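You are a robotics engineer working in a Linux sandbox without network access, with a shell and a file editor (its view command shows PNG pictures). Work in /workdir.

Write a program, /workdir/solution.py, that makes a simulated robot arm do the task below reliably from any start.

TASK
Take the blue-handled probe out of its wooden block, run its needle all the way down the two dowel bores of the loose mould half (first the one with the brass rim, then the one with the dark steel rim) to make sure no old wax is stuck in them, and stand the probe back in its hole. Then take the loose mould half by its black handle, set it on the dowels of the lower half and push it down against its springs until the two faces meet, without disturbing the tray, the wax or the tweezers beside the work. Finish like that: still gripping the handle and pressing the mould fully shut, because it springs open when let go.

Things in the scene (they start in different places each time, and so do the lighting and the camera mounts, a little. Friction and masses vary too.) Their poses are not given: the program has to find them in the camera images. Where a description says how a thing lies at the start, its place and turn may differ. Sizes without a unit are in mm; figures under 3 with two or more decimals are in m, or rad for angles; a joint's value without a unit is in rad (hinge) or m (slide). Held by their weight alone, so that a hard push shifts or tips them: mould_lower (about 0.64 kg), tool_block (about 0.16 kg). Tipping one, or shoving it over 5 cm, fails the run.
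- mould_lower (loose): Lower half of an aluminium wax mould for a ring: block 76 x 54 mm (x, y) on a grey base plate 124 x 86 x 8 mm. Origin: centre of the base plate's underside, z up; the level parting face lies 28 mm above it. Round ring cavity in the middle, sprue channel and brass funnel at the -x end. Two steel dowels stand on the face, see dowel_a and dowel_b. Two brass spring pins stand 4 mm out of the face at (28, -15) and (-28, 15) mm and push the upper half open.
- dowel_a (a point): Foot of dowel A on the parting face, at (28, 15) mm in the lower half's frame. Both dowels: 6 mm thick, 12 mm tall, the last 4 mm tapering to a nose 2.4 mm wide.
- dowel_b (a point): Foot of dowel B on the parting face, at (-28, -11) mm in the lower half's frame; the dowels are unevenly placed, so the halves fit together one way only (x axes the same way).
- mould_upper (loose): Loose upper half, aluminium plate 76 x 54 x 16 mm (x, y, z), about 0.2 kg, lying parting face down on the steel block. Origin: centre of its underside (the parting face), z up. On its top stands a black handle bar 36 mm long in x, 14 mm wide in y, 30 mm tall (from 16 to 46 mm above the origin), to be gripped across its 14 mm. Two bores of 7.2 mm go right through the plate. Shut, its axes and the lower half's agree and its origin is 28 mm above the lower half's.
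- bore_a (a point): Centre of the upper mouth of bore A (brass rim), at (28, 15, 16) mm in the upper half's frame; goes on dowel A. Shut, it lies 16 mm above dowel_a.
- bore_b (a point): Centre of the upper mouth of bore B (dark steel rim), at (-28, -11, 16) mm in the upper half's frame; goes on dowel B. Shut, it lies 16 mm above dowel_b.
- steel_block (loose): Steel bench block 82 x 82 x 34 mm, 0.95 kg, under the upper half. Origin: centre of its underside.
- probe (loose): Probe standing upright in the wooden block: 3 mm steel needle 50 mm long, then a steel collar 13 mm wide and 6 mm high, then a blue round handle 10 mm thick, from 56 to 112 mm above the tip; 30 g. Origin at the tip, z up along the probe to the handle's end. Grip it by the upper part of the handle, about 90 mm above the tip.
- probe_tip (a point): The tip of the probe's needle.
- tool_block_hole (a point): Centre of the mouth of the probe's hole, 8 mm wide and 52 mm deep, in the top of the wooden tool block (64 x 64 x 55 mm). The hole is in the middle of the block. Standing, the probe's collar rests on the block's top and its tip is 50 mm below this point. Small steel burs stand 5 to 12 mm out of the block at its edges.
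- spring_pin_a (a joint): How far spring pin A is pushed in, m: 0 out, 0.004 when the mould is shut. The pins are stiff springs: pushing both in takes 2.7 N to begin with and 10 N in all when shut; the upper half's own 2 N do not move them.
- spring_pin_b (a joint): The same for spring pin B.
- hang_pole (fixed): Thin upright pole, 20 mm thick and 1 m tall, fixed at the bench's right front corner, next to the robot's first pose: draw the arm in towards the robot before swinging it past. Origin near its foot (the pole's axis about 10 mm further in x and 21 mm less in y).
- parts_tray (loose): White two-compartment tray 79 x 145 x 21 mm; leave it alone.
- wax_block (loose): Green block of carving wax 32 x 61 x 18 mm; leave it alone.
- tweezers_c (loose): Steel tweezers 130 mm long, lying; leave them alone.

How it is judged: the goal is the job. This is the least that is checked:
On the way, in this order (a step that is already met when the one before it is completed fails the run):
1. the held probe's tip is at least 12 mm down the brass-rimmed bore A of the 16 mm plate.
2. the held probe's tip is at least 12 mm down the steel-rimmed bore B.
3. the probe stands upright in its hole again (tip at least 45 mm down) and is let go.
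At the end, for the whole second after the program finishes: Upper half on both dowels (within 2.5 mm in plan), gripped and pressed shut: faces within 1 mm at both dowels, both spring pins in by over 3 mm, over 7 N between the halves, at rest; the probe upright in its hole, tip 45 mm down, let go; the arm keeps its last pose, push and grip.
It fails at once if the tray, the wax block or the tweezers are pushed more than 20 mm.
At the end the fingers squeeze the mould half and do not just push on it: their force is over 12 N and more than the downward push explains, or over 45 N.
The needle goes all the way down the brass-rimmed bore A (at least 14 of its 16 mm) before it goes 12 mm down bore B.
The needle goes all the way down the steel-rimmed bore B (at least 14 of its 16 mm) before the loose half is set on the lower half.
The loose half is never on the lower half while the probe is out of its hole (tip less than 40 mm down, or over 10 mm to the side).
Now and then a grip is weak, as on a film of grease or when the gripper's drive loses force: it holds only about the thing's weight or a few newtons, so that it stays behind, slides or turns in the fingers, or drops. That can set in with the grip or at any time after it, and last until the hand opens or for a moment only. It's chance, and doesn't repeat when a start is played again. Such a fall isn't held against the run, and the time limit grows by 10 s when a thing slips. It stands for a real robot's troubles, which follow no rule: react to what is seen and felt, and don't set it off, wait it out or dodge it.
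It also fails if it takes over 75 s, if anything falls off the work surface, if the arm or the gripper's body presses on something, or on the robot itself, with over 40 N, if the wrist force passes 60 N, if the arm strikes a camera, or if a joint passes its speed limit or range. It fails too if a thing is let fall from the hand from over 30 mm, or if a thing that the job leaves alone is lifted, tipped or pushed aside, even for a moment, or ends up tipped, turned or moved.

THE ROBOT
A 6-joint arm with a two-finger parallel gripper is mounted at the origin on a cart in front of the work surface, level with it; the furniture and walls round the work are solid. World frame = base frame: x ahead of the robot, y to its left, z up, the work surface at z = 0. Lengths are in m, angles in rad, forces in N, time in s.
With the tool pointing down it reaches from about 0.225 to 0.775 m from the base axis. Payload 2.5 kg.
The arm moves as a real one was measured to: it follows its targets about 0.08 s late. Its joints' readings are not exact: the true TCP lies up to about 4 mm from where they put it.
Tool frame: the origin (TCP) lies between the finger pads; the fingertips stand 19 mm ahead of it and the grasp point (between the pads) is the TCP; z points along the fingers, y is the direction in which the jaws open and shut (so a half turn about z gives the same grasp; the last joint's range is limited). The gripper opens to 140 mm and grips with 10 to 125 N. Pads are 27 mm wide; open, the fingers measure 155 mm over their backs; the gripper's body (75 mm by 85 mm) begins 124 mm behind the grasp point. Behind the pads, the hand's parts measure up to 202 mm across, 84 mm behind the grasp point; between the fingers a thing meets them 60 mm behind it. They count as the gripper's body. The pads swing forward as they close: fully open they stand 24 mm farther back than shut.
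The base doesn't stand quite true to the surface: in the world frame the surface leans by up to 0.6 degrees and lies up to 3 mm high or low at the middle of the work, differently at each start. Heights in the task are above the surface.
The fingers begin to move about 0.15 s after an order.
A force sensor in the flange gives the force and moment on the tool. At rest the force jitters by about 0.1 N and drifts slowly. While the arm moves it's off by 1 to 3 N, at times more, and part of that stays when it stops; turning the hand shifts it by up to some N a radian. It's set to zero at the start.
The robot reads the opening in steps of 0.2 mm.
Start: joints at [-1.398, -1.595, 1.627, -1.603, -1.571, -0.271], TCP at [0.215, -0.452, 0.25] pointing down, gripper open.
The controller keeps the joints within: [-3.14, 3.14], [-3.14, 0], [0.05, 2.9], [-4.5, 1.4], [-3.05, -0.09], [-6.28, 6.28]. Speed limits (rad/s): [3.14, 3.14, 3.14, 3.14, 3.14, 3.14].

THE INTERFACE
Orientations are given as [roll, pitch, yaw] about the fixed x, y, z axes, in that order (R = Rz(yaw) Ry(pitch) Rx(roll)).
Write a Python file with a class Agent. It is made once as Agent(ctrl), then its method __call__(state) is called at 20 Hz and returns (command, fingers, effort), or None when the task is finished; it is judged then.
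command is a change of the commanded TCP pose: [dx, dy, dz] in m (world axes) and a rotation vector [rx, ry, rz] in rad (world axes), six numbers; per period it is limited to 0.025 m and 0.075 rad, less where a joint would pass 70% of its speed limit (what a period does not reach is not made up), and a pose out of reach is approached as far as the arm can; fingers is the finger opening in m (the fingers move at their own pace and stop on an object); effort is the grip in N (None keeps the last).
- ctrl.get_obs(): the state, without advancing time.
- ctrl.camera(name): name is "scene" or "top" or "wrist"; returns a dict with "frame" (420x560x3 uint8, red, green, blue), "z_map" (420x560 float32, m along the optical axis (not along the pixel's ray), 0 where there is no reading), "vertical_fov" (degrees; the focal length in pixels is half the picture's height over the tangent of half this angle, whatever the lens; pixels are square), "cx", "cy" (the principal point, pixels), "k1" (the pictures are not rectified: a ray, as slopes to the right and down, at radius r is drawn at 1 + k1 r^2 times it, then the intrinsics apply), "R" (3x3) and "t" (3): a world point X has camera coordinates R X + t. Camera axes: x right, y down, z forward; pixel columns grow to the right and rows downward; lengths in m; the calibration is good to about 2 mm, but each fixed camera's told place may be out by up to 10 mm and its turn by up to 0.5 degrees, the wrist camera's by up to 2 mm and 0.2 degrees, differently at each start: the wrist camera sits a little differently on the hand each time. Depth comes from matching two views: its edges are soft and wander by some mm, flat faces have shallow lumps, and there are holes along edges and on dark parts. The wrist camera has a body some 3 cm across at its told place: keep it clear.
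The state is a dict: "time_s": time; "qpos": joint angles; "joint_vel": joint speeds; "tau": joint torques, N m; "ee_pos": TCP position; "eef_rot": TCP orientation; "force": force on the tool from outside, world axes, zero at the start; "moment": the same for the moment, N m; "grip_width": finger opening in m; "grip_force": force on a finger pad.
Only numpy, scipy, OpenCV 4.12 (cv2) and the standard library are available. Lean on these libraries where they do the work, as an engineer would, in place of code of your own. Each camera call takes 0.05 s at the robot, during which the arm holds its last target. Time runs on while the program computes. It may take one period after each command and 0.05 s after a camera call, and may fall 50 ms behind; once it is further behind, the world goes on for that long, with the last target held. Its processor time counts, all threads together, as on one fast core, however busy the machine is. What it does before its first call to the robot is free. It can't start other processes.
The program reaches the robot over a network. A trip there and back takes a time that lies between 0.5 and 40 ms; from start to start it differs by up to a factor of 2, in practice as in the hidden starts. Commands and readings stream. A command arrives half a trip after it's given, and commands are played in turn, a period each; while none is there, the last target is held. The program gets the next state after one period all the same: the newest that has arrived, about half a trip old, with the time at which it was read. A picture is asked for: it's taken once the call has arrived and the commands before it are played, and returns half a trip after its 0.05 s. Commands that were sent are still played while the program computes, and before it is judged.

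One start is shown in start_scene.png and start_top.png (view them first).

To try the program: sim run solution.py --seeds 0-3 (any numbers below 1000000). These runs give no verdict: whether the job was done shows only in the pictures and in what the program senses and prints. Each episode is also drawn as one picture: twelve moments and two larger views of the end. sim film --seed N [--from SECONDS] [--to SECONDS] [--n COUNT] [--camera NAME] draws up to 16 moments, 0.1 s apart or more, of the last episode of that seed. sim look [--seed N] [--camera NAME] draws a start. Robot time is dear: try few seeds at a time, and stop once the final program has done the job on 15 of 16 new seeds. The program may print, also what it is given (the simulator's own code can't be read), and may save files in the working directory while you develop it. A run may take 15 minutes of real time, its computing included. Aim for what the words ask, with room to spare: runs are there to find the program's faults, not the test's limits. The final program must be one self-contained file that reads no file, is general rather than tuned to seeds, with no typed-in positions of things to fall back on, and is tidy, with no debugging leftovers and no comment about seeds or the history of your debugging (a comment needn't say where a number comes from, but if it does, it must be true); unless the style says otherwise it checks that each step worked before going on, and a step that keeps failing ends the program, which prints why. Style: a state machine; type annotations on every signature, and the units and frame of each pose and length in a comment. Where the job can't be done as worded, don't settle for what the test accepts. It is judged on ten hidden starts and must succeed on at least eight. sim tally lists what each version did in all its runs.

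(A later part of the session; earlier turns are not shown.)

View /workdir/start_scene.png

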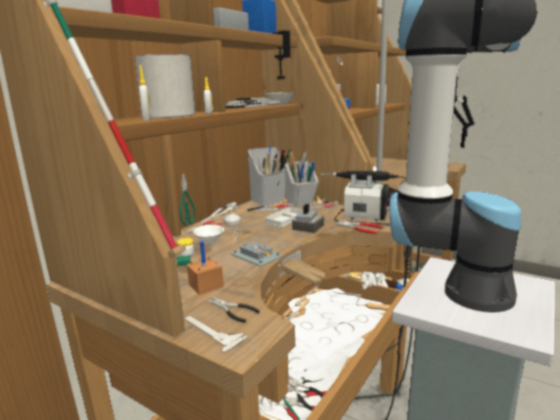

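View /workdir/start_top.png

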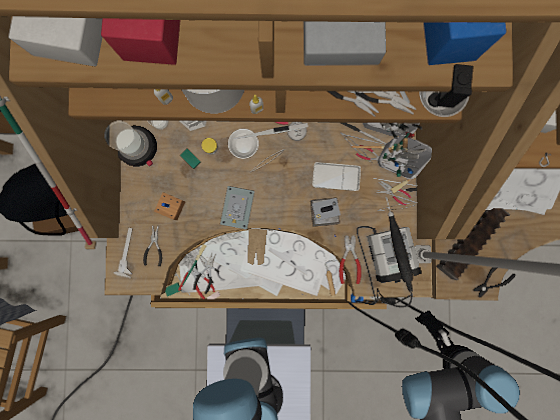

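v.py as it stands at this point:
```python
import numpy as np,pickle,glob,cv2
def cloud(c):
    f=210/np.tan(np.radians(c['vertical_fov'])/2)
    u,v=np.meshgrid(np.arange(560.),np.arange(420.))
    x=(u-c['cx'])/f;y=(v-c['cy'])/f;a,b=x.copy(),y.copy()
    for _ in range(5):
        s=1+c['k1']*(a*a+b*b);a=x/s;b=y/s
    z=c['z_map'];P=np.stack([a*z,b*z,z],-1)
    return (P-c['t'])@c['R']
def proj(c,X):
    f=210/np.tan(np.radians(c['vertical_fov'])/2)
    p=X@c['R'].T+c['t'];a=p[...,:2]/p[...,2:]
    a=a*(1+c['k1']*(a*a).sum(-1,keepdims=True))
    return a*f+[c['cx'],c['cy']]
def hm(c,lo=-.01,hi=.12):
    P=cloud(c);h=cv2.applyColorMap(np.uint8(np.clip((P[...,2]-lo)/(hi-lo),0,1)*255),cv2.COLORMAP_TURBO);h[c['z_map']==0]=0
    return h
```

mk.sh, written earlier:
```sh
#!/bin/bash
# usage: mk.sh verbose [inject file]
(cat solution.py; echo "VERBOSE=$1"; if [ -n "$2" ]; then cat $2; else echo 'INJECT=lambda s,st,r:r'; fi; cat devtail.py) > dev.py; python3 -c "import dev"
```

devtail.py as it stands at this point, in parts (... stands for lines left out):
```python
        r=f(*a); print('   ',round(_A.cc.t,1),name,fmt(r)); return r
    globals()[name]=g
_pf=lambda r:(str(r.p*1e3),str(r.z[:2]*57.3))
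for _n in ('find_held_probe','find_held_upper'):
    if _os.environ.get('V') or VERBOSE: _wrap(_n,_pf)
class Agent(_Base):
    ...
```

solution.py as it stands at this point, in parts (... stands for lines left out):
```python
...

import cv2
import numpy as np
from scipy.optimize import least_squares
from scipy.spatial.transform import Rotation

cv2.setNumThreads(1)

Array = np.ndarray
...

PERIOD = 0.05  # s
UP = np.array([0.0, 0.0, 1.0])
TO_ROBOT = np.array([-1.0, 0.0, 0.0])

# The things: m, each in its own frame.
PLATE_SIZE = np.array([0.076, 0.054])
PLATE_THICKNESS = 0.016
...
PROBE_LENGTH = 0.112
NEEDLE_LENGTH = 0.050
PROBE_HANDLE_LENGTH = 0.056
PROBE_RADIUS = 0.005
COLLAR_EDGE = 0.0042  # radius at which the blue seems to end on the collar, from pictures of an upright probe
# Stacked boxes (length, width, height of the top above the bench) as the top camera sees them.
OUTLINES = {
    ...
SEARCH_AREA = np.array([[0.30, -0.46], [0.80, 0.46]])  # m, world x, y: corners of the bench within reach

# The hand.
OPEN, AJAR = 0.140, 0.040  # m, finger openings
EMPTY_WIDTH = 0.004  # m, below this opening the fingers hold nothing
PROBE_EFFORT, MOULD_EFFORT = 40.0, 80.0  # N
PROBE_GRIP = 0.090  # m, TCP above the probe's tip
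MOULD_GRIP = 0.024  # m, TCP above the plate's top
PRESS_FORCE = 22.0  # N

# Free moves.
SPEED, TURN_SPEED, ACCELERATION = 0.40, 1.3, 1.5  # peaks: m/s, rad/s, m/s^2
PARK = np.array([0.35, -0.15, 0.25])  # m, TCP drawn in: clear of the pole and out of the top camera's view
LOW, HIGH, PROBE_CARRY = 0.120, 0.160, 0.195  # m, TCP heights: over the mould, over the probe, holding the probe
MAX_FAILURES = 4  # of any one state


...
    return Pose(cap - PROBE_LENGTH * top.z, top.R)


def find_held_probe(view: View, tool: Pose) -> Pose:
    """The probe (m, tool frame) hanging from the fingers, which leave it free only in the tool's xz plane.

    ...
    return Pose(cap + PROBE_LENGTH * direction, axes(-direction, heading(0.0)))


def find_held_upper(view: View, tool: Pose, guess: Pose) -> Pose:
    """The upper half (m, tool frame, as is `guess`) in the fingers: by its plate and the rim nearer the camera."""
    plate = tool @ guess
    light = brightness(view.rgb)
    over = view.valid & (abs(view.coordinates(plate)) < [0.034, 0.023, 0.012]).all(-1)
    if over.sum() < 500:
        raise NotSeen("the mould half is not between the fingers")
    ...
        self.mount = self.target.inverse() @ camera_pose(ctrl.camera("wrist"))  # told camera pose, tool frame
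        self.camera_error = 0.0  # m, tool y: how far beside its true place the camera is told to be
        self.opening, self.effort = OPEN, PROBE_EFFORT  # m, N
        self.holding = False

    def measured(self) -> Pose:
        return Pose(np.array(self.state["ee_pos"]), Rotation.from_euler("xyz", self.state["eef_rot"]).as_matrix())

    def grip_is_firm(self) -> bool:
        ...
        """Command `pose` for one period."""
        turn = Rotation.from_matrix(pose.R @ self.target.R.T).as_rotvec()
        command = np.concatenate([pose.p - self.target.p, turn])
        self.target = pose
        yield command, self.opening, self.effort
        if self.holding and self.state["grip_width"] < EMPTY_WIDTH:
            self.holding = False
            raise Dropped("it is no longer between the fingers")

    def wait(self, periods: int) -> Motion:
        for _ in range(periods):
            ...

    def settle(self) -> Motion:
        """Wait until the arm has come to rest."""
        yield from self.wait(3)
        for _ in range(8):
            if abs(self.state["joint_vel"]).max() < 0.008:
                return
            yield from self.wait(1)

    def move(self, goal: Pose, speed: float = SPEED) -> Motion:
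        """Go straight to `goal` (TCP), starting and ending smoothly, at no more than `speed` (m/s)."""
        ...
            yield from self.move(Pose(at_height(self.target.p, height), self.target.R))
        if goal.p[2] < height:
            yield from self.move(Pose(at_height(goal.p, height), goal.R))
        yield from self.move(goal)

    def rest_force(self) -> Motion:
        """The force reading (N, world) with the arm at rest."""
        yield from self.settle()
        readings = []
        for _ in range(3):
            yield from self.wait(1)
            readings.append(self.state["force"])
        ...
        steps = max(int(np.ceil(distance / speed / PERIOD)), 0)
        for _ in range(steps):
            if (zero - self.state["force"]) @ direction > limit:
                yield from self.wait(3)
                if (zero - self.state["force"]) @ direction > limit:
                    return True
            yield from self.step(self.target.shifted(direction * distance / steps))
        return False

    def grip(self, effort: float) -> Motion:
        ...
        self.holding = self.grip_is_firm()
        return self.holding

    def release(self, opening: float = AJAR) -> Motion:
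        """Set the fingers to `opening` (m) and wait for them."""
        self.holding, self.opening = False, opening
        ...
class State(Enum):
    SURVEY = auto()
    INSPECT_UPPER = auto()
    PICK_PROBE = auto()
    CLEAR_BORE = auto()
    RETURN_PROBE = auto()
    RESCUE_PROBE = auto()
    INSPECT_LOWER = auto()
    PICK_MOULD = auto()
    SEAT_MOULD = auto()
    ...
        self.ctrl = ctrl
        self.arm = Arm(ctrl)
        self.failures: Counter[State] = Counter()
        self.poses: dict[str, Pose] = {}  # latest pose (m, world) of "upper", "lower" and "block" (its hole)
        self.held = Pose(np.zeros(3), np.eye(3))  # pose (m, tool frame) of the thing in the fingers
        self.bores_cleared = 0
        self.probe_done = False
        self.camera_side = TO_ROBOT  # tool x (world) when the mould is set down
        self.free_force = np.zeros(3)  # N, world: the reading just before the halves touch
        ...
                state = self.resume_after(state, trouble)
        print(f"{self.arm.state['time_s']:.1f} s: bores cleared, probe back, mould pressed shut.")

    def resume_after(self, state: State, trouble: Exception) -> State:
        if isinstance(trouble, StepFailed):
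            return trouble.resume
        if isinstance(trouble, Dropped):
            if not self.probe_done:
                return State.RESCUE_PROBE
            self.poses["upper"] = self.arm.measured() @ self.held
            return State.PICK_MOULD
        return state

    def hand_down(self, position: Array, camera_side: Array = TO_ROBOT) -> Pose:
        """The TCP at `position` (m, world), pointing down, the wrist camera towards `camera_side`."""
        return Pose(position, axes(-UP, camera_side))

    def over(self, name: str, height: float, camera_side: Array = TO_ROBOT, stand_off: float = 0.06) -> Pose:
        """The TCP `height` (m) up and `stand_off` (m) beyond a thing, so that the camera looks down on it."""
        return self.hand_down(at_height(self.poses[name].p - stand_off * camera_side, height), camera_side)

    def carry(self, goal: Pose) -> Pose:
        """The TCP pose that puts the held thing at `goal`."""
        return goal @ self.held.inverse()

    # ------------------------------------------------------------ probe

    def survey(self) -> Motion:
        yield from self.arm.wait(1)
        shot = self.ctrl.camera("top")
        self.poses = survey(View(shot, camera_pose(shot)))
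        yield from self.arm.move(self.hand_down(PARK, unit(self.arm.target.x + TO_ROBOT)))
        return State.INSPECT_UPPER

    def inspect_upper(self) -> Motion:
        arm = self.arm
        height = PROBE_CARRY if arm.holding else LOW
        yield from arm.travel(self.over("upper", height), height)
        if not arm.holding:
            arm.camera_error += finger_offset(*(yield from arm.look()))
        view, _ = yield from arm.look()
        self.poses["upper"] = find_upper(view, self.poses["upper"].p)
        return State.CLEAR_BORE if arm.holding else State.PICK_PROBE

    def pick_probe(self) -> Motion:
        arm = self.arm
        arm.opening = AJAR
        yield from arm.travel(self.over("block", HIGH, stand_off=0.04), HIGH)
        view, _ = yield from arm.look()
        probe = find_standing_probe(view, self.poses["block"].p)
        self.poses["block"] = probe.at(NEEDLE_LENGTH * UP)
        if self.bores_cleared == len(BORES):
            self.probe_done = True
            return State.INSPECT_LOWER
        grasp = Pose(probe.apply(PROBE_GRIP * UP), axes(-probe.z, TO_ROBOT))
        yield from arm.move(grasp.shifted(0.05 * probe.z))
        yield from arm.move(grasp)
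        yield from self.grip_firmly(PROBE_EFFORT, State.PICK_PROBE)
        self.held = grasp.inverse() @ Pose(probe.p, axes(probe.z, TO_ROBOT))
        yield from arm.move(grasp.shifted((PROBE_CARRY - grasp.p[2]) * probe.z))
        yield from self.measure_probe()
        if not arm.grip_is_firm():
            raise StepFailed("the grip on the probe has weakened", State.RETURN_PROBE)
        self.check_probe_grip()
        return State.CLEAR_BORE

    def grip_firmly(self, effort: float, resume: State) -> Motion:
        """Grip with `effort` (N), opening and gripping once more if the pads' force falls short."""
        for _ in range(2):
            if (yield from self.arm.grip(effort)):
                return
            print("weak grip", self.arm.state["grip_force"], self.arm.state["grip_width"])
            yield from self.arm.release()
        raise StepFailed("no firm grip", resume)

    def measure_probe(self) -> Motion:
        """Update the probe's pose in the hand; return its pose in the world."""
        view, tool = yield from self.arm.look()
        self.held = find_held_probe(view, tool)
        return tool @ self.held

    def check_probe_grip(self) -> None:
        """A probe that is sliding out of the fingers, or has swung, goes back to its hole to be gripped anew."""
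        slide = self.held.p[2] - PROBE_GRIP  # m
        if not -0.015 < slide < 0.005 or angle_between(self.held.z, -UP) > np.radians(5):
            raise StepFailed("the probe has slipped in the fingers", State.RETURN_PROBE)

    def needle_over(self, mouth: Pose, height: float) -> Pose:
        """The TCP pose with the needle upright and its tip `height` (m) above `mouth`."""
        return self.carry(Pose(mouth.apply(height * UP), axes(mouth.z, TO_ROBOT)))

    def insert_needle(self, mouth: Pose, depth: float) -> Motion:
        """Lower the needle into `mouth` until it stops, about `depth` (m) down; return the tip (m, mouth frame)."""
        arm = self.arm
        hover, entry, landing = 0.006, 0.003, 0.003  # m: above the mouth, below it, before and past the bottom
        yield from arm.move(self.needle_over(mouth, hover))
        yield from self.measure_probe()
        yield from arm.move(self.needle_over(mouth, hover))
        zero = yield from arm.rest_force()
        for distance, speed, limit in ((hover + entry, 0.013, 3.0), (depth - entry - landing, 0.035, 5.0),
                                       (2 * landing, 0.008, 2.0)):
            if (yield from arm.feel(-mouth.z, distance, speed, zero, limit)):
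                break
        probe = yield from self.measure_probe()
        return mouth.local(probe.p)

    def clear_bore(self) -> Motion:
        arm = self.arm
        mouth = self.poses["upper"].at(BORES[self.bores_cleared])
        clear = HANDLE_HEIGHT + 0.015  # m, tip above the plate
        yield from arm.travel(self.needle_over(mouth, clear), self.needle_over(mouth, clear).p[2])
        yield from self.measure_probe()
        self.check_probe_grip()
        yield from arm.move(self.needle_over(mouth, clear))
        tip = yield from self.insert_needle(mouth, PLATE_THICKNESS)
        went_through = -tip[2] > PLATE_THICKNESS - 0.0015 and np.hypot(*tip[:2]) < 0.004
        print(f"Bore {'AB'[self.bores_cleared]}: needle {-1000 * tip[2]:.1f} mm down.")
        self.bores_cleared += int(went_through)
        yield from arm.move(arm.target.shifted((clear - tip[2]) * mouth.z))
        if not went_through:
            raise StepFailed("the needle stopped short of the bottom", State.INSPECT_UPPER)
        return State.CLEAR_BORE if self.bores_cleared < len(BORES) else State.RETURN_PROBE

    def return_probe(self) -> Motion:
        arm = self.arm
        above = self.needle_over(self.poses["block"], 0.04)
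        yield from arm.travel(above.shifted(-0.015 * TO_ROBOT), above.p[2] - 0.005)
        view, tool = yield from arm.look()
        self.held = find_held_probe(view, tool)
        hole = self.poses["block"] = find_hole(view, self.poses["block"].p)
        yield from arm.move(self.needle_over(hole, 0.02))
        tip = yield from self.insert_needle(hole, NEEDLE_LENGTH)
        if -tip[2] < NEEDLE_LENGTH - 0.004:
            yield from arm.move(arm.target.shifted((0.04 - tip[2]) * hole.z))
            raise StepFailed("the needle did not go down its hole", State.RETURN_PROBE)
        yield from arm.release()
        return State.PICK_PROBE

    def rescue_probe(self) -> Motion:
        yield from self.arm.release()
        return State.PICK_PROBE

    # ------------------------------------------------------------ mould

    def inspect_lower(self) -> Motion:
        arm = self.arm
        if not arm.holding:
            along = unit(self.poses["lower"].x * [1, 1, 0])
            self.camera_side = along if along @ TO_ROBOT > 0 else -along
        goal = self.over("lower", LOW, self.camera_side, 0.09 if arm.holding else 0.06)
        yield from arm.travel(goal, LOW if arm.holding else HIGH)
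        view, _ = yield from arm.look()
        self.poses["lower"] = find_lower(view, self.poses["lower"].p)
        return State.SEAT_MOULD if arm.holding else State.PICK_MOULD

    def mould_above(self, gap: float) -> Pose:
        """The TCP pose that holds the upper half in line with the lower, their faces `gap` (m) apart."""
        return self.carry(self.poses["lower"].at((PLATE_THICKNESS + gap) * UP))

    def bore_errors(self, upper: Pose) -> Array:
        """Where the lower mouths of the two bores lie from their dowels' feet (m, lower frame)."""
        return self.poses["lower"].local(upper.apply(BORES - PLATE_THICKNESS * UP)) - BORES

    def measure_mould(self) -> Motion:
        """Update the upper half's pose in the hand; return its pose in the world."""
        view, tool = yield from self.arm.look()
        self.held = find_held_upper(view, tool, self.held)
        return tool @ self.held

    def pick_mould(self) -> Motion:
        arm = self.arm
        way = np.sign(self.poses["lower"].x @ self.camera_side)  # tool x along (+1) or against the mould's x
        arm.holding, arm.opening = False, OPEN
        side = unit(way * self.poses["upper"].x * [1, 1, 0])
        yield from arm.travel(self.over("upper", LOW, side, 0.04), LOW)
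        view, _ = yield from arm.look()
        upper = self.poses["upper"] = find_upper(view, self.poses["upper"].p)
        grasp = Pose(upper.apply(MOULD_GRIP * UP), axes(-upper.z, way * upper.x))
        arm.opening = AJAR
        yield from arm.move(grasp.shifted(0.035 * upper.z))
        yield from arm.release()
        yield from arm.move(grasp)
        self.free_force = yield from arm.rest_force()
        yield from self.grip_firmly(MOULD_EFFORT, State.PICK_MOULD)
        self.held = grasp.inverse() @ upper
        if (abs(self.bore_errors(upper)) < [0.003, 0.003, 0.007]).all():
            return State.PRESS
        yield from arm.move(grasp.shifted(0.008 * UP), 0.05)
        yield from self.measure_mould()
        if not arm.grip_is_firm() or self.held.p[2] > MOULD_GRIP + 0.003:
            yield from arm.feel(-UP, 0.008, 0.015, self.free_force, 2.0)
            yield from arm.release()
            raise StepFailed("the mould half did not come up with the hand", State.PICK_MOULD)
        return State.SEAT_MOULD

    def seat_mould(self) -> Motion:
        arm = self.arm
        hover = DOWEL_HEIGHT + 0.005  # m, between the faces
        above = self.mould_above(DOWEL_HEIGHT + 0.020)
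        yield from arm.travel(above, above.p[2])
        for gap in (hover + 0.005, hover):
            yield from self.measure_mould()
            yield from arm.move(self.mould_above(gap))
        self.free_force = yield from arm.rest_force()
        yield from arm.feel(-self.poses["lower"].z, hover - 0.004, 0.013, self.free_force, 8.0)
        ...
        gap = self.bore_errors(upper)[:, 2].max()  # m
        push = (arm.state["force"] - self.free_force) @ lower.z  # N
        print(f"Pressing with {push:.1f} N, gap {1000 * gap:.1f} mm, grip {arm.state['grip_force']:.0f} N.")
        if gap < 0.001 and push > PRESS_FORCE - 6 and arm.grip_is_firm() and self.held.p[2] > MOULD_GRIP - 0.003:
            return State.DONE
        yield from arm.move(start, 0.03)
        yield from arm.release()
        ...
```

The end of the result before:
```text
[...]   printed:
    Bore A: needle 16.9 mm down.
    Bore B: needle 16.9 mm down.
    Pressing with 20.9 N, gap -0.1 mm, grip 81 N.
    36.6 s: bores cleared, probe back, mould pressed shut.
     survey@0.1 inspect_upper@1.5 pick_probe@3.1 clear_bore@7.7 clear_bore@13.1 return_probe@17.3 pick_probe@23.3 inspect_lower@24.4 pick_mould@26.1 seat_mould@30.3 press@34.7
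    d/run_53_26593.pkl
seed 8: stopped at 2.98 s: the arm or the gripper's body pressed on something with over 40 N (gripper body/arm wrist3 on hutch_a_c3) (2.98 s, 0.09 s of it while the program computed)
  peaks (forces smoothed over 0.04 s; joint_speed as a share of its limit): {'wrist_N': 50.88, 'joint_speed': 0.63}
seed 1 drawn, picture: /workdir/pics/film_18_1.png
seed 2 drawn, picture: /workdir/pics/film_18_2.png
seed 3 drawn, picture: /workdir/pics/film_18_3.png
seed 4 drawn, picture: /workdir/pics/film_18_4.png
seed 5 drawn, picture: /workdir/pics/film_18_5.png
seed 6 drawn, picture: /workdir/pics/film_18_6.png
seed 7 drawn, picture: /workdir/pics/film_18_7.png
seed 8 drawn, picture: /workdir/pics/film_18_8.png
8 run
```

```bash
cd /workdir; python3 - <<'E'
import pickle,glob,numpy as np
np.set_printoptions(precision=3,suppress=True,linewidth=170)
for f in sorted(glob.glob('d/run_*')):
    D=pickle.load(open(f,'rb'));print(f,{k:(p,round(np.degrees(np.arctan2(R[1,0],R[0,0])))) for k,(p,R) in D['poses'].items()},round(D['err']*1e3,2))
D=pickle.load(open(glob.glob('d/run_-100*')[0],'rb'))
for t,s,p in D['log']:
    if 6.9<s['time_s']<7.6: print(s['time_s'],s['grip_force'],s['grip_width'],s['ee_pos'])
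from solution import *
for t,tag,n,c in D['shots']:
    if n=='wrist' and 7<t<13:
        T=camera_pose(c)@Pose(*D['mount']).inverse();print(t,find_held_probe(View(c,camera_pose(c).shifted(-D['err']*T.R[:,1])),T).p*1e3)
# shelf geometry from the scene camera
from v import cloud
for f in sorted(glob.glob('d/start*')):
  d=pickle.load(open(f,'rb'))
  for n in('scene','top'):
    P=cloud(d[n])[d[n]['z_map']>0];P=P[(abs(P[:,1])<.3)&(P[:,0]>.55)]
    print(n,[(round(z,2),round(float(np.percentile(P[abs(P[:,2]-z)<.02,0],2)),3)) for z in np.arange(.2,.9,.04).tolist() if (abs(P[:,2]-z)<.02).sum()>20])
E
```

View /workdir/pics/film_18_8.png

```text
d/run_-100_26521.pkl {'upper': (array([ 0.618, -0.1  ,  0.044]), -1), 'lower': (array([ 0.618, -0.1  ,  0.029]), -1), 'block': (array([0.577, 0.357, 0.055]), 13)} -0.16
d/run_-122_26515.pkl {'upper': (array([ 0.597, -0.122,  0.041]), -20), 'lower': (array([ 0.597, -0.122,  0.026]), -20), 'block': (array([0.55 , 0.25 , 0.055]), 11)} 0.12
d/run_-131_26592.pkl {'upper': (array([ 0.62 , -0.132,  0.04 ]), 7), 'lower': (array([ 0.62 , -0.132,  0.025]), 7), 'block': (array([0.618, 0.346, 0.056]), 179)} -0.11
d/run_-205_26599.pkl {'upper': (array([ 0.595, -0.205,  0.046]), 16), 'lower': (array([ 0.594, -0.205,  0.03 ]), 16), 'block': (array([0.548, 0.202, 0.058]), 153)} 0.1
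d/run_53_26593.pkl {'upper': (array([0.57 , 0.053, 0.046]), 13), 'lower': (array([0.57 , 0.053, 0.03 ]), 13), 'block': (array([0.594, 0.247, 0.059]), 173)} -1.04
d/run_64_26514.pkl {'upper': (array([0.559, 0.064, 0.041]), 10), 'lower': (array([0.559, 0.064, 0.025]), 10), 'block': (array([0.578, 0.284, 0.053]), 13)} -0.38
d/run_82_26519.pkl {'upper': (array([0.576, 0.083, 0.043]), -17), 'lower': (array([0.576, 0.082, 0.027]), -17), 'block': (array([0.552, 0.303, 0.055]), 1)} -1.9
6.9417 39.30630803695749 0.00805 [0.576 0.358 0.099]
6.9917 39.306139537729905 0.00805 [0.576 0.358 0.105]
7.0417 39.30637871162617 0.00805 [0.577 0.358 0.113]
7.0917 39.79806155908591 0.00805 [0.577 0.359 0.122]
7.1417 16.506291925907135 0.0092 [0.577 0.359 0.133]
7.1917 3.1759650260210037 0.00989 [0.577 0.359 0.144]
7.2417 2.05717820674181 0.00989 [0.577 0.359 0.156]
7.2917 43.315013721585274 0.00782 [0.577 0.359 0.166]
7.3417 43.3175440505147 0.00782 [0.577 0.359 0.176]
7.3917 43.31917740404606 0.00782 [0.578 0.359 0.184]
7.4417 43.32035556435585 0.00782 [0.578 0.359 0.19 ]
7.4917 43.32134239375591 0.00782 [0.578 0.359 0.194]
7.5417 43.3203548938036 0.00782 [0.578 0.359 0.195]
7.5917 43.31970501691103 0.00782 [0.577 0.359 0.195]
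7.6417 [-0.643  0.    93.726]
8.9583 [-0.622  0.    93.811]
9.675 [-0.553  0.    93.792]
11.9333 [-0.294  0.    93.785]
scene [(0.2, 0.885), (0.24, 0.885), (0.28, 0.886), (0.32, 0.76), (0.36, 0.755), (0.4, 0.768), (0.44, 0.767), (0.48, 0.767), (0.52, 0.767), (0.56, 0.774), (0.6, 0.756), (0.64, 0.768), (0.68, 0.792)]
top [(0.2, 0.807), (0.32, 0.777), (0.36, 0.77), (0.4, 0.771), (0.44, 0.776), (0.48, 0.776), (0.52, 0.777), (0.56, 0.775), (0.6, 0.767), (0.64, 0.769), (0.68, 0.784), (0.72, 0.781), (0.76, 0.781), (0.8, 0.782), (0.84, 0.81)]
scene [(0.2, 0.89), (0.24, 0.888), (0.28, 0.888), (0.32, 0.885), (0.36, 0.759), (0.4, 0.76), (0.44, 0.768), (0.48, 0.768), (0.52, 0.766), (0.56, 0.772), (0.6, 0.756), (0.64, 0.756), (0.68, 0.776)]
top [(0.32, 0.765), (0.36, 0.758), (0.4, 0.76), (0.44, 0.766), (0.48, 0.765), (0.52, 0.764), (0.56, 0.765), (0.6, 0.756), (0.64, 0.757), (0.68, 0.777), (0.72, 0.767), (0.76, 0.768), (0.8, 0.771), (0.84, 0.798)]
scene [(0.2, 0.883), (0.24, 0.885), (0.28, 0.883), (0.32, 0.865), (0.36, 0.754), (0.4, 0.758), (0.44, 0.766), (0.48, 0.767), (0.52, 0.766), (0.56, 0.771), (0.6, 0.756), (0.64, 0.758), (0.68, 0.774)]
top [(0.32, 0.772), (0.36, 0.767), (0.4, 0.769), (0.44, 0.779), (0.48, 0.779), (0.52, 0.778), (0.56, 0.776), (0.6, 0.766), (0.64, 0.769), (0.68, 0.784), (0.72, 0.783), (0.76, 0.783), (0.8, 0.783), (0.84, 0.812)]
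scene [(0.2, 0.896), (0.24, 0.896), (0.28, 0.895), (0.32, 0.785), (0.36, 0.767), (0.4, 0.781), (0.44, 0.78), (0.48, 0.78), (0.52, 0.779), (0.56, 0.786), (0.6, 0.769), (0.64, 0.783), (0.68, 0.806)]
top [(0.28, 0.773), (0.32, 0.763), (0.36, 0.758), (0.4, 0.762), (0.44, 0.767), (0.48, 0.767), (0.52, 0.768), (0.56, 0.766), (0.6, 0.76), (0.64, 0.764), (0.68, 0.78), (0.72, 0.777), (0.76, 0.775), (0.8, 0.782)]
```

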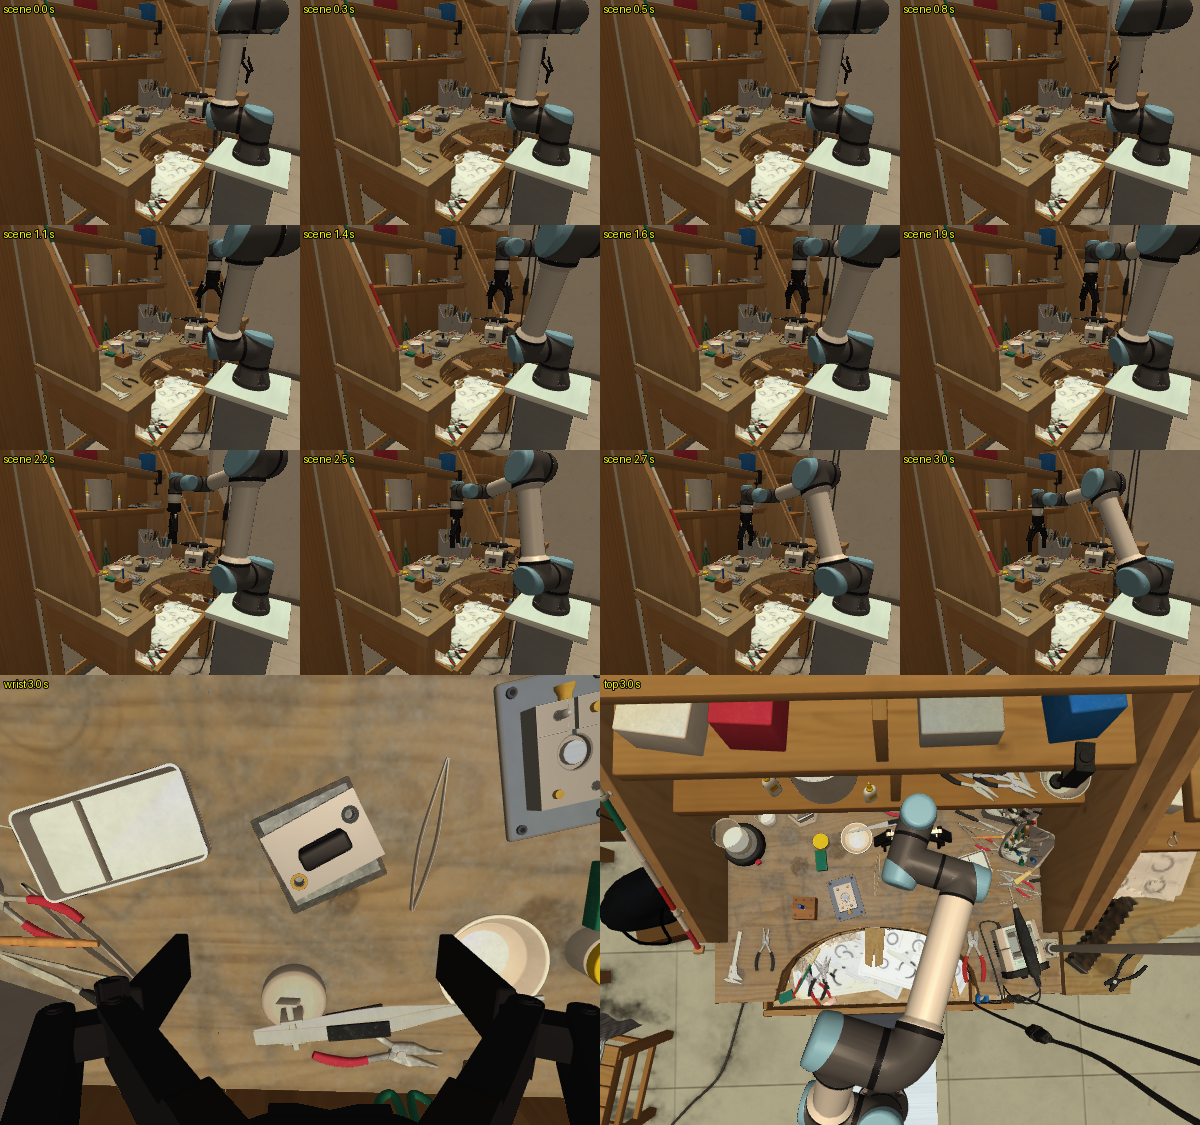

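```bash
cd /workdir; python3 - <<'E'
s=open('solution.py').read()
def rep(a,b):
    global s
    assert s.count(a)==1,(s.count(a),a); s=s.replace(a,b)
def between(a,b,new):
    global s
    i=s.index(a);j=s.index(b,i); s=s[:i]+new+s[j:]
rep("from scipy.optimize import least_squares\n","")
rep("TO_ROBOT = np.array([-1.0, 0.0, 0.0])\n","TO_ROBOT = np.array([-1.0, 0.0, 0.0])\nPROBE_SIDE = np.array([0.0, -1.0, 0.0])  # tool x in the probe work: the hand's narrow side faces the left wall\n")
rep("OPEN, AJAR = 0.140, 0.040  # m, finger openings","OPEN, AJAR, NARROW = 0.140, 0.040, 0.024  # m, finger openings\nFINGERTIP, PAD_HALF_WIDTH = 0.019, 0.0135  # m, tool z and x")
rep("PRESS_FORCE = 22.0  # N\n","PRESS_FORCE = 22.0  # N\nRESCUE_LEAN = np.radians(30)  # of the hand, when it picks up a lying probe\nRETRY_OFFSETS = (0.0, 0.002, -0.002, 0.004, -0.004)  # m, along the camera's line of sight, by number of misses\n")
rep("MAX_FAILURES = 4","TCP_LIMITS = np.array([0.690, 0.385])  # m, world x, y: keep the wrist off the shelves and the left wall\nMAX_FAILURES = 4")
between("def find_held_probe","def find_held_upper",'''def find_cap(view: View, handle: Array, frame: Pose) -> Array:
    """Centre (m, world) of the cap of an upright probe, given its blue points (m, world) and a frame with z up."""
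    heights = frame.local(handle)[:, 2]
    on_cap = np.median(handle[heights > np.percentile(heights, 90) - 0.002], axis=0)
    return find_ring(view, Pose(on_cap, frame.R), blueness, (0.0, PROBE_RADIUS), 0.003)[0]


def find_blue_handle(view: View, spot: Array) -> Array:
    """Points (m, world) of the blue handle nearest to `spot` (m, world)."""
    blue = (is_blue(view.rgb) & view.near(spot, 0.3) & (abs(view.points[..., 2] - 0.075) < 0.08)).astype(np.uint8)
    masks = blobs(cv2.morphologyEx(blue, cv2.MORPH_CLOSE, np.ones((5, 5))), 100)
    if not masks:
        raise NotSeen("the probe is not in view")
    return min((view.points[mask & (blue > 0)] for mask in masks), key=lambda p: np.linalg.norm(p.mean(0) - spot))


def probe_from_side(view: View, handle: Array) -> Pose:
    """The probe whose blue points (m, world) are seen from the side; its x points towards the camera."""
    middle = np.median(handle, axis=0).astype(float)
    along = np.linalg.eigh(np.cov(handle.T))[1][:, -1]
    frame = Pose(middle, axes(along, view.camera.p - middle))
    low, high = np.percentile(frame.local(handle)[:, 2], [1, 99])
    if abs(high - low - PROBE_HANDLE_LENGTH) > 0.015:
        raise NotSeen("the probe's handle is partly hidden")
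    centre = frame.apply(np.array([-0.8 * PROBE_RADIUS, 0.0, (low + high) / 2]))
    local = view.coordinates(Pose(centre, frame.R))[view.valid & ~is_blue(view.rgb)]
    beyond = abs(local[:, 2]) - PROBE_HANDLE_LENGTH / 2
    steel = local[(beyond > 0.002) & (beyond < 0.04) & (abs(local[:, 1]) < 0.005) & (abs(local[:, 0] - 0.004) < 0.005)]
    if len(steel) < 20:
        raise NotSeen("the probe's collar and needle are hidden")
    to_cap = -np.sign(np.median(steel[:, 2])) * frame.z
    return Pose(centre - (PROBE_LENGTH - PROBE_HANDLE_LENGTH / 2) * to_cap, axes(to_cap, frame.x))


def handle_in_fingers(view: View, tool: Pose) -> Array:
    """The blue points (m, world) between the fingers."""
    handle = view.points[view.valid & is_blue(view.rgb)]
    handle = handle[(abs(tool.local(handle)) < [0.05, 0.008, 0.08]).all(1)]
    if len(handle) < 100:
        raise NotSeen("the probe is not between the fingers")
    return handle


def find_hanging_probe(view: View, tool: Pose) -> Pose:
    """The probe (m, tool frame) held along the fingers, which leave it free only in the tool's xz plane.

    The cap gives one point of its axis; the edge where the blue handle meets the bright collar gives its swing.
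    """
    handle = handle_in_fingers(view, tool)
    cap = tool.local(find_cap(view, handle, Pose(tool.p, axes(-tool.z, tool.x)))) * [1, 0, 1]
    swings = np.radians(np.arange(-15, 40, 0.05))
    to_tip = np.column_stack([np.sin(swings), 0 * swings, np.cos(swings)])
    to_camera = to_tip[:, ::-1] * [1, 0, -1]
    red = view.sample(tool.apply(cap + PROBE_HANDLE_LENGTH * to_tip + COLLAR_EDGE * to_camera))[:, 0]
    handle_red = np.median(view.sample(handle)[:, 0])
    rise = int(np.argmax(red > handle_red + 40))
    if rise == 0:
        raise NotSeen("the probe's collar is hidden")
    start = max(rise - 30, 0)
    window = red[start:rise + 40]
    direction = to_tip[start + int(np.argmax(window > (window.max() + handle_red) / 2))]
    return Pose(cap + PROBE_LENGTH * direction, axes(-direction, heading(0.0)))


def find_crosswise_probe(view: View, tool: Pose) -> Pose:
    """The probe (m, tool frame) held across the fingers: a line through the ridges of its handle and needle."""
    rough = tool.inverse() @ probe_from_side(view, handle_in_fingers(view, tool))
    probe = Pose(rough.p * [1, 0, 1], axes(rough.z * [1, 0, 1], -UP))
    for band in (0.012, 0.004):  # m
        local = view.coordinates(tool @ probe)[view.valid]
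        local = local[(abs(local[:, 0]) < band + PROBE_RADIUS) & (abs(local[:, 1]) < 0.002)]
        axis = []
        for along in np.r_[0.008:0.044:0.004, 0.064:0.105:0.004]:  # m from the tip
            ridge = local[abs(local[:, 2] - along) < 0.002, 0]
            if len(ridge) > 3:
                axis.append((along, np.percentile(ridge, 75) - (NEEDLE_RADIUS if along < NEEDLE_LENGTH else PROBE_RADIUS)))
        if len(axis) < 10:
            raise NotSeen("the probe's needle is hidden")
        slope, offset = theilslopes(*np.transpose(axis)[::-1], method="joint")[:2]
        probe = probe @ Pose(offset * heading(0.0), axes(np.array([slope, 0.0, 1.0]), heading(0.0)))
    return Pose(probe.p, axes(probe.z, heading(0.0)))


''')
rep("from scipy.spatial.transform import Rotation\n","from scipy.spatial.transform import Rotation\nfrom scipy.stats import theilslopes\n")
rep("PROBE_RADIUS = 0.005\n","PROBE_RADIUS, NEEDLE_RADIUS = 0.005, 0.0015\n")
rep("    over = view.valid & (abs(view.coordinates(plate)) < [0.034, 0.023, 0.012]).all(-1)","    over = view.valid & (abs(view.coordinates(plate.at(-0.006 * UP))) < [0.034, 0.023, 0.018]).all(-1)")
rep("        self.holding = False\n\n    def measured","        self.holding = False\n        self.idle = 0  # periods since the target last moved\n\n    def measured")
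rep("        self.target = pose\n","        self.target = pose\n        self.idle = self.idle + 1 if abs(command).max() < 1e-6 else 0\n")
rep("""        yield from self.wait(3)
        for _ in range(8):
            if abs(self.state["joint_vel"]).max() < 0.008:
                return
            yield from self.wait(1)
""","""        while self.idle < 3 or (self.idle < 12 and abs(self.state["joint_vel"]).max() > 0.008):
            yield from self.wait(1)
""")
rep("""        yield from self.move(goal)

""","""        yield from self.move(goal)
        yield from self.settle()
        if np.linalg.norm(self.measured().p - goal.p) > 0.001:  # the controller's speed limit cut some steps short
            self.target = self.measured()
            yield from self.move(goal)

""")
rep("    PICK_PROBE = auto()\n","    INSPECT_PROBE = auto()\n    PICK_PROBE = auto()\n")
rep("    RESCUE_PROBE = auto()\n","    SEEK_PROBE = auto()\n    RAISE_PROBE = auto()\n")
rep('''of "upper", "lower" and "block" (its hole)''','''of "upper", "lower", "block" (hole), "probe"''')
rep("        self.bores_cleared = 0\n","        self.crosswise = False  # the probe was picked up lying, and is held across the fingers\n        self.misses = 0  # insertions of the needle that failed in a row\n        self.bores_cleared = 0\n")
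between("    def resume_after","    # ------------------------------------------------------------ mould",'''    def resume_after(self, state: State, trouble: Exception) -> State:
        if isinstance(trouble, StepFailed):
            return trouble.resume
        if isinstance(trouble, Dropped):
            self.poses["upper" if self.probe_done else "probe"] = self.arm.measured() @ self.held
            return State.PICK_MOULD if self.probe_done else State.SEEK_PROBE
        return State.SEEK_PROBE if state is State.INSPECT_PROBE else state

    def over(self, name: str, height: float, camera_side: Array, stand_off: float) -> Pose:
        """The hand pointing down, `height` (m) up and `stand_off` (m) beyond a thing, for the camera to see it."""
        position = self.poses[name].p - stand_off * camera_side
        return Pose(at_height(np.minimum(position[:2], TCP_LIMITS), height), axes(-UP, camera_side))

    def carry(self, goal: Pose) -> Pose:
        """The TCP pose that puts the held thing at `goal`."""
        return goal @ self.held.inverse()

    def grip_firmly(self, effort: float, resume: State) -> Motion:
        """Grip with `effort` (N), opening and gripping once more if the pads' force falls short."""
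        opening = self.arm.opening  # m
        for _ in range(2):
            if (yield from self.arm.grip(effort)):
                return
            print(f"Weak grip ({self.arm.state['grip_force']:.0f} N of {effort:.0f} N): letting go.")
            yield from self.arm.release(opening)
        raise StepFailed("no firm grip", resume)

    # ------------------------------------------------------------ probe

    def survey(self) -> Motion:
        shot = self.ctrl.camera("top")
        self.poses = survey(View(shot, camera_pose(shot)))
        self.poses["probe"] = self.poses["block"]
        yield from self.arm.move(Pose(PARK, axes(-UP, PROBE_SIDE)))
        return State.INSPECT_UPPER

    def inspect_upper(self) -> Motion:
        arm = self.arm
        height = PROBE_CARRY if arm.holding else HIGH
        yield from arm.travel(self.over("upper", height, PROBE_SIDE, 0.07), height)
        if arm.opening == OPEN:
            arm.camera_error += finger_offset(*(yield from arm.look()))
        view, _ = yield from arm.look()
        self.poses["upper"] = find_upper(view, self.poses["upper"].p)
        return State.CLEAR_BORE if arm.holding else State.INSPECT_PROBE

    def inspect_probe(self) -> Motion:
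        """See that the probe stands in its hole: before it is taken, and after it has been put back."""
        arm = self.arm
        arm.opening = AJAR
        yield from arm.travel(self.over("block", HIGH, PROBE_SIDE, 0.03), HIGH)
        view, _ = yield from arm.look()
        self.poses["probe"] = find_standing_probe(view, self.poses["block"].p)
        self.poses["block"] = self.poses["probe"].at(NEEDLE_LENGTH * UP)
        self.probe_done = self.bores_cleared == len(BORES)
        return State.INSPECT_LOWER if self.probe_done else State.PICK_PROBE

    def pick_probe(self) -> Motion:
        arm, probe = self.arm, self.poses["probe"]
        grasp = Pose(probe.apply(PROBE_GRIP * UP), axes(-probe.z, PROBE_SIDE))
        yield from arm.move(grasp.shifted(0.05 * probe.z))
        yield from arm.move(grasp)
        yield from self.grip_firmly(PROBE_EFFORT, State.SEEK_PROBE)
        self.held, self.crosswise = grasp.inverse() @ Pose(probe.p, axes(probe.z, PROBE_SIDE)), False
        yield from arm.move(grasp.shifted((PROBE_CARRY - grasp.p[2]) * probe.z))
        yield from self.measure_probe()
        if not arm.grip_is_firm():
            raise StepFailed("the grip on the probe has weakened", State.RETURN_PROBE)
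        self.check_probe_grip()
        return State.CLEAR_BORE if self.bores_cleared < len(BORES) else State.RETURN_PROBE

    def measure_probe(self) -> Motion:
        """Update the probe's pose in the hand; return its pose in the world."""
        view, tool = yield from self.arm.look()
        self.held = (find_crosswise_probe if self.crosswise else find_hanging_probe)(view, tool)
        return tool @ self.held

    def check_probe_grip(self) -> None:
        """A probe that is sliding out of the fingers, or has swung, goes back to its hole to be gripped anew."""
        slide = self.held.p[2] - PROBE_GRIP  # m
        if not -0.015 < slide < 0.006 or angle_between(self.held.z, -UP) > np.radians(5):
            raise StepFailed("the probe has slipped in the fingers", State.RETURN_PROBE)

    def needle_over(self, mouth: Pose, height: float) -> Pose:
        """The TCP pose with the needle upright and its tip `height` (m) above `mouth`."""
        side = -unit(at_height(mouth.p, 0.0)) if self.crosswise else PROBE_SIDE
        tip = mouth.apply(height * UP) + RETRY_OFFSETS[self.misses % len(RETRY_OFFSETS)] * side
        return self.carry(Pose(tip, axes(mouth.z, side)))

    def insert_needle(self, mouth: Pose, depth: float) -> Motion:
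        """Lower the needle into `mouth` until it stops, about `depth` (m) down; return the tip (m, mouth frame)."""
        arm = self.arm
        hover, entry, landing = 0.006, 0.003, 0.003  # m: above the mouth, below it, before and past the bottom
        yield from arm.move(self.needle_over(mouth, hover))
        yield from self.measure_probe()
        yield from arm.move(self.needle_over(mouth, hover))
        zero = yield from arm.rest_force()
        for distance, speed, limit in ((hover + entry, 0.013, 3.0), (depth - entry - landing, 0.035, 5.0),
                                       (2 * landing, 0.008, 2.0)):  # m, m/s, N
            if (yield from arm.feel(-mouth.z, distance, speed, zero, limit)):
                break
        if self.crosswise:  # the needle is out of sight now
            return mouth.local(arm.measured().apply(self.held.p))
        return mouth.local((yield from self.measure_probe()).p)

    def clear_bore(self) -> Motion:
        arm = self.arm
        mouth = self.poses["upper"].at(BORES[self.bores_cleared])
        clear = HANDLE_HEIGHT + 0.020  # m, tip above the plate
        above = self.needle_over(mouth, clear)
        yield from arm.travel(above, above.p[2])
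        yield from self.measure_probe()
        self.check_probe_grip()
        yield from arm.move(self.needle_over(mouth, clear))
        tip = yield from self.insert_needle(mouth, PLATE_THICKNESS)
        went_through = -tip[2] > PLATE_THICKNESS - 0.001 and np.hypot(*tip[:2]) < 0.005
        print(f"Bore {'AB'[self.bores_cleared]}: needle {-1000 * tip[2]:.1f} mm down.")
        self.bores_cleared += int(went_through)
        self.misses = 0 if went_through else self.misses + 1
        yield from arm.move(arm.target.shifted((clear - tip[2]) * mouth.z))
        if not went_through:
            raise StepFailed("the needle stopped short of the bottom", State.INSPECT_UPPER)
        return State.CLEAR_BORE if self.bores_cleared < len(BORES) else State.RETURN_PROBE

    def return_probe(self) -> Motion:
        arm = self.arm
        clear = 0.045  # m, tip above the block
        above = self.needle_over(self.poses["block"], clear)
        yield from arm.travel(above, above.p[2] - 0.005)
        yield from self.measure_probe()
        view, _ = yield from arm.look()
        hole = self.poses["block"] = find_hole(view, self.poses["block"].p)
        yield from arm.move(self.needle_over(hole, 0.02))
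        tip = yield from self.insert_needle(hole, NEEDLE_LENGTH)
        if -tip[2] < NEEDLE_LENGTH - 0.006:
            self.misses += 1
            yield from arm.move(arm.target.shifted((clear - tip[2]) * hole.z))
            raise StepFailed("the needle did not go down its hole", State.RETURN_PROBE)
        self.misses = 0
        yield from arm.release(AJAR)
        yield from arm.move(arm.target.at(-0.05 * UP))
        self.poses["probe"] = hole
        return State.INSPECT_PROBE

    def seek_probe(self) -> Motion:
        """Find a probe that has left the fingers: it stands in its hole, leans in a bore, or lies."""
        arm = self.arm
        yield from arm.release(AJAR)
        stand_off = (0.06, 0.18, -0.04)[self.failures[State.SEEK_PROBE] % 3]  # m
        yield from arm.travel(self.over("probe", PROBE_CARRY, PROBE_SIDE, stand_off), PROBE_CARRY)
        view, _ = yield from arm.look()
        handle = find_blue_handle(view, self.poses["probe"].p)
        if np.percentile(handle[:, 2], 90) > 0.105:
            cap = find_cap(view, handle, Pose(np.zeros(3), np.eye(3)))
            if np.linalg.norm((cap - self.poses["block"].p)[:2]) < 0.04:
                return State.INSPECT_PROBE
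            waists = self.poses["upper"].apply(BORES - PLATE_THICKNESS / 2 * UP)  # a leaning needle passes through
            axis = min((cap - waist for waist in waists), key=np.linalg.norm)
            if abs(np.linalg.norm(axis) + PLATE_THICKNESS / 2 - PROBE_LENGTH) < 0.005:
                self.poses["probe"] = Pose(cap - PROBE_LENGTH * unit(axis), axes(axis, PROBE_SIDE))
                return State.PICK_PROBE
        self.poses["probe"] = probe_from_side(view, handle)
        return State.RAISE_PROBE

    def take_lying_probe(self, lean: float) -> Motion:
        """Grip the lying probe's handle with the fingertips, the hand leaning over the cap by `lean` (rad)."""
        arm, probe = self.arm, self.poses["probe"]
        up = axes(probe.z, UP)[:, 0]
        approach = -np.cos(lean) * up - np.sin(lean) * probe.z
        reach = FINGERTIP * np.cos(lean) + PAD_HALF_WIDTH * np.sin(lean)  # m, TCP above the pads' lowest corner
        grasp = Pose(probe.apply(PROBE_GRIP * UP) + (reach - PROBE_RADIUS) * up, axes(approach, -probe.z))
        arm.opening = NARROW
        yield from arm.travel(grasp.shifted(0.012 * up), LOW)
        zero = yield from arm.rest_force()
        if (yield from arm.feel(-up, 0.015, 0.012, zero, 3.0)):
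            yield from arm.move(arm.measured().shifted(0.001 * up))
        yield from self.grip_firmly(MOULD_EFFORT, State.SEEK_PROBE)
        self.held, self.crosswise = arm.target.inverse() @ Pose(probe.p, axes(probe.z, up)), True

    def raise_probe(self) -> Motion:
        """Pick up the lying probe, to be stood in its hole; first turn it round if the hand has no room to lean."""
        arm, probe = self.arm, self.poses["probe"]
        wrist = probe.apply(0.25 * UP)  # m: where the leaning hand puts the wrist, in plan
        if (wrist[:2] > TCP_LIMITS).any():
            yield from self.take_lying_probe(0.0)
            taken = arm.target
            turned = Pose(at_height(np.minimum(taken.p[:2], TCP_LIMITS), taken.p[2]), axes(-UP, -TO_ROBOT))
            yield from arm.travel(turned.shifted(0.008 * UP), 0.085)
            zero = yield from arm.rest_force()
            yield from arm.feel(-UP, 0.008, 0.015, zero, 2.0)
            yield from arm.release(NARROW)
            self.poses["probe"] = arm.target @ self.held
            return State.SEEK_PROBE
        yield from self.take_lying_probe(RESCUE_LEAN)
        yield from arm.travel(Pose(at_height(self.poses["block"].p * 0.85, PROBE_CARRY), axes(-UP, TO_ROBOT)), HIGH)
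        yield from self.measure_probe()
        return State.RETURN_PROBE

''')
between("    def inspect_lower","    def mould_above",'''    def inspect_lower(self) -> Motion:
        """Measure the lower half with the hand turned as it will be when it sets the upper half down."""
        arm = self.arm
        along = unit(at_height(self.poses["lower"].x, 0.0))
        side = along if along @ self.camera_side > 0 else -along
        goal = self.over("lower", LOW, side, 0.09 if arm.holding else 0.06)
        yield from arm.travel(goal, LOW if arm.holding else HIGH)
        view, _ = yield from arm.look()
        lower = self.poses["lower"] = find_lower(view, self.poses["lower"].p)
        if arm.holding:
            return State.SEAT_MOULD
        way = np.sign(lower.x @ side)
        reach, other_reach = (max(half.apply(w * self.arm.mount.p * [1, 0, 0])[0] for half in (lower, self.poses["upper"]))
                              for w in (way, -way))  # m, world x of the camera at the farther of its two places
        turn_round = reach > TCP_LIMITS[0] + 0.03 and other_reach < reach - 0.01
        self.camera_side = -side if turn_round else side
        return State.INSPECT_LOWER if turn_round else State.PICK_MOULD

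''')
between("        arm.holding, arm.opening = False, OPEN","        self.free_force = yield","""        yield from arm.release(AJAR)
        side = unit(at_height(way * self.poses["upper"].x, 0.0))
        yield from arm.travel(self.over("upper", HIGH, side, 0.06), HIGH)
        view, _ = yield from arm.look()
        upper = self.poses["upper"] = find_upper(view, self.poses["upper"].p)
        grasp = Pose(upper.apply(MOULD_GRIP * UP), axes(-upper.z, way * upper.x))
        yield from arm.move(grasp.shifted(0.035 * upper.z))
        yield from arm.move(grasp)
""")
s=s.replace("arm.release()","arm.release(AJAR)").replace("def release(self, opening: float = AJAR)","def release(self, opening: float)")
rep("        if gap < 0.001 and push > PRESS_FORCE - 6 and arm.grip_is_firm() and self.held.p[2] > MOULD_GRIP - 0.003:\n","        gripped = arm.grip_is_firm() and -0.003 < self.held.p[2] - MOULD_GRIP < 0.010\n        if gap < 0.0008 and push > PRESS_FORCE - 6 and gripped:\n")
open('solution.py','w').write(s)
E
sed -i "s/('find_held_probe','find_held_upper')/('find_hanging_probe','find_crosswise_probe','probe_from_side','find_hole','find_held_upper')/" devtail.py
cat > inj1.py <<'E'
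def INJECT(s,st,r):
    # development only: open the fingers briefly while the probe is carried to bore A
    if not hasattr(s,'it') and s.cc.tag=='clear_bore' and s.cc.t>s.t0+0.3: s.it=s.cc.t
    if hasattr(s,'it') and s.cc.t<s.it+.3: return r[0],.016,r[2]
    return r
E
./mk.sh 1 inj1.py && sim run dev.py --seeds 8-9
```

```text
seed 8: stopped at 10.52 s: the arm or the gripper's body pressed on something with over 40 N (arm wrist2 on hutch_a_c6) (10.52 s, 0.1 s of it while the program computed)
  peaks (forces smoothed over 0.04 s; joint_speed as a share of its limit): {'wrist_N': 4.92, 'joint_speed': 0.42}
  printed:
        6.8 find_hanging_probe ('[-0.61  0.   90.02]', '[0.3 0. ]')
        grip clear_bore 7.31 0.0 0.015870000000000002
    7.6 s, CLEAR_BORE: it is no longer between the fingers
        grip seek_probe 7.66 0.0 0.0
        8.7 probe_from_side ('[539.54   7.34   7.89]', '[ 33.36 -46.55]')
seed 9: ran (71.09 s, 0.08 s of it while the program computed)
  peaks (forces smoothed over 0.04 s; joint_speed as a share of its limit): {'wrist_N': 19.63, 'joint_speed': 0.6}
  printed:
        6.6 find_hanging_probe ('[-0.47  0.   89.73]', '[0.25 0.  ]')
        grip clear_bore 7.12 0.0 0.015870000000000002
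    7.4 s, CLEAR_BORE: it is no longer between the fingers
        grip seek_probe 7.47 0.0 0.0
        8.7 probe_from_side ('[572.94 135.82  62.78]', '[ 16.44 -54.53]')
        17.1 probe_from_side ('[401.52 195.23 118.18]', '[38.48  1.12]')
        17.1 find_crosswise_probe ('[65.77  0.   67.76]', '[-45.95   0.  ]')
        grip return_probe 17.56 0.0 0.00046
    17.6 s, RETURN_PROBE: it is no longer between the fingers
        grip seek_probe 17.61 0.0 0.0
        19.8 probe_from_side ('[547.36  30.95   6.92]', '[-8.53 56.63]')
        26.6 probe_from_side ('[398.66 194.58 123.02]', '[41.97  1.53]')
        26.6 find_crosswise_probe ('[66.08  0.   64.36]', '[-46.63   0.  ]')
        28.1 probe_from_side ('[549.37 234.3  100.85]', '[-6.39 -0.83]')
        28.1 find_crosswise_probe ('[65.32  0.   62.12]', '[-47.99   0.  ]')
        28.1 find_hole ('[537.93 230.95  51.11]', '[0.81 0.34]')
        29.1 probe_from_side ('[547.41 234.15  58.69]', '[-6.44 -1.38]')
        29.1 find_crosswise_probe ('[64.84  0.   61.66]', '[-47.48   0.  ]')
        37.4 find_hanging_probe ('[-0.39  0.   89.93]', '[0.1 0. ]')
        38.5 find_hanging_probe ('[-0.38  0.   89.92]', '[0.1 0. ]')
        39.2 find_hanging_probe ('[-0.45  0.   90.21]', '[0.05 0.  ]')
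        41.5 find_hanging_probe ('[-0.77  0.   90.23]', '[0.2 0. ]')
    Bore A: needle 17.8 mm down.
        42.7 find_hanging_probe ('[-0.38  0.   90.1 ]', '[0.05 0.  ]')
        43.5 find_hanging_probe ('[-0.43  0.   90.22]', '[0.05 0.  ]')
        45.6 find_hanging_probe ('[-0.36  0.   90.27]', '[-0. -0.]')
    Bore B: needle 17.0 mm down.
        47.3 find_hanging_probe ('[-0.43  0.   89.97]', '[0.1 0. ]')
        47.3 find_hole ('[538.51 230.01  52.38]', '[0.61 0.58]')
        48.1 find_hanging_probe ('[-0.43  0.   90.24]', '[0.05 0.  ]')
        51.2 find_hanging_probe ('[-0.33  0.   89.89]', '[0.05 0.  ]')
        61.6 find_held_upper ('[ 0.48  0.18 23.71]', '[-0.  0.]')
        65.5 find_held_upper ('[ 0.65  0.18 23.72]', '[-0.  0.]')
        66.0 find_held_upper ('[ 0.7   0.21 23.69]', '[0. 0.]')
        67.7 find_held_upper ('[ 0.58  0.18 23.73]', '[0. 0.]')
        69.6 find_held_upper ('[ 0.58  0.25 23.57]', '[0. 0.]')
    Pressing with 20.8 N, gap -0.3 mm, grip 82 N.
    69.6 s: bores cleared, probe back, mould pressed shut.
     survey@0.1 inspect_upper@1.4 inspect_probe@3.2 pick_probe@4.2 clear_bore@6.6 seek_probe@7.4 raise_probe@8.7 return_probe@17.1 seek_probe@17.6 raise_probe@19.8 return_probe@26.6 inspect_probe@32.7 pick_probe@35.1 clear_bore@37.4 clear_bore@42.1 return_probe@46.3 inspect_probe@52.0 inspect_lower@52.8 pick_mould@55.1 seat_mould@61.6 press@67.7
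    d/run_-122_26973.pkl
seed 8 drawn, picture: /workdir/pics/film_20_8.png
seed 9 drawn, picture: /workdir/pics/film_20_9.png
2 run
```

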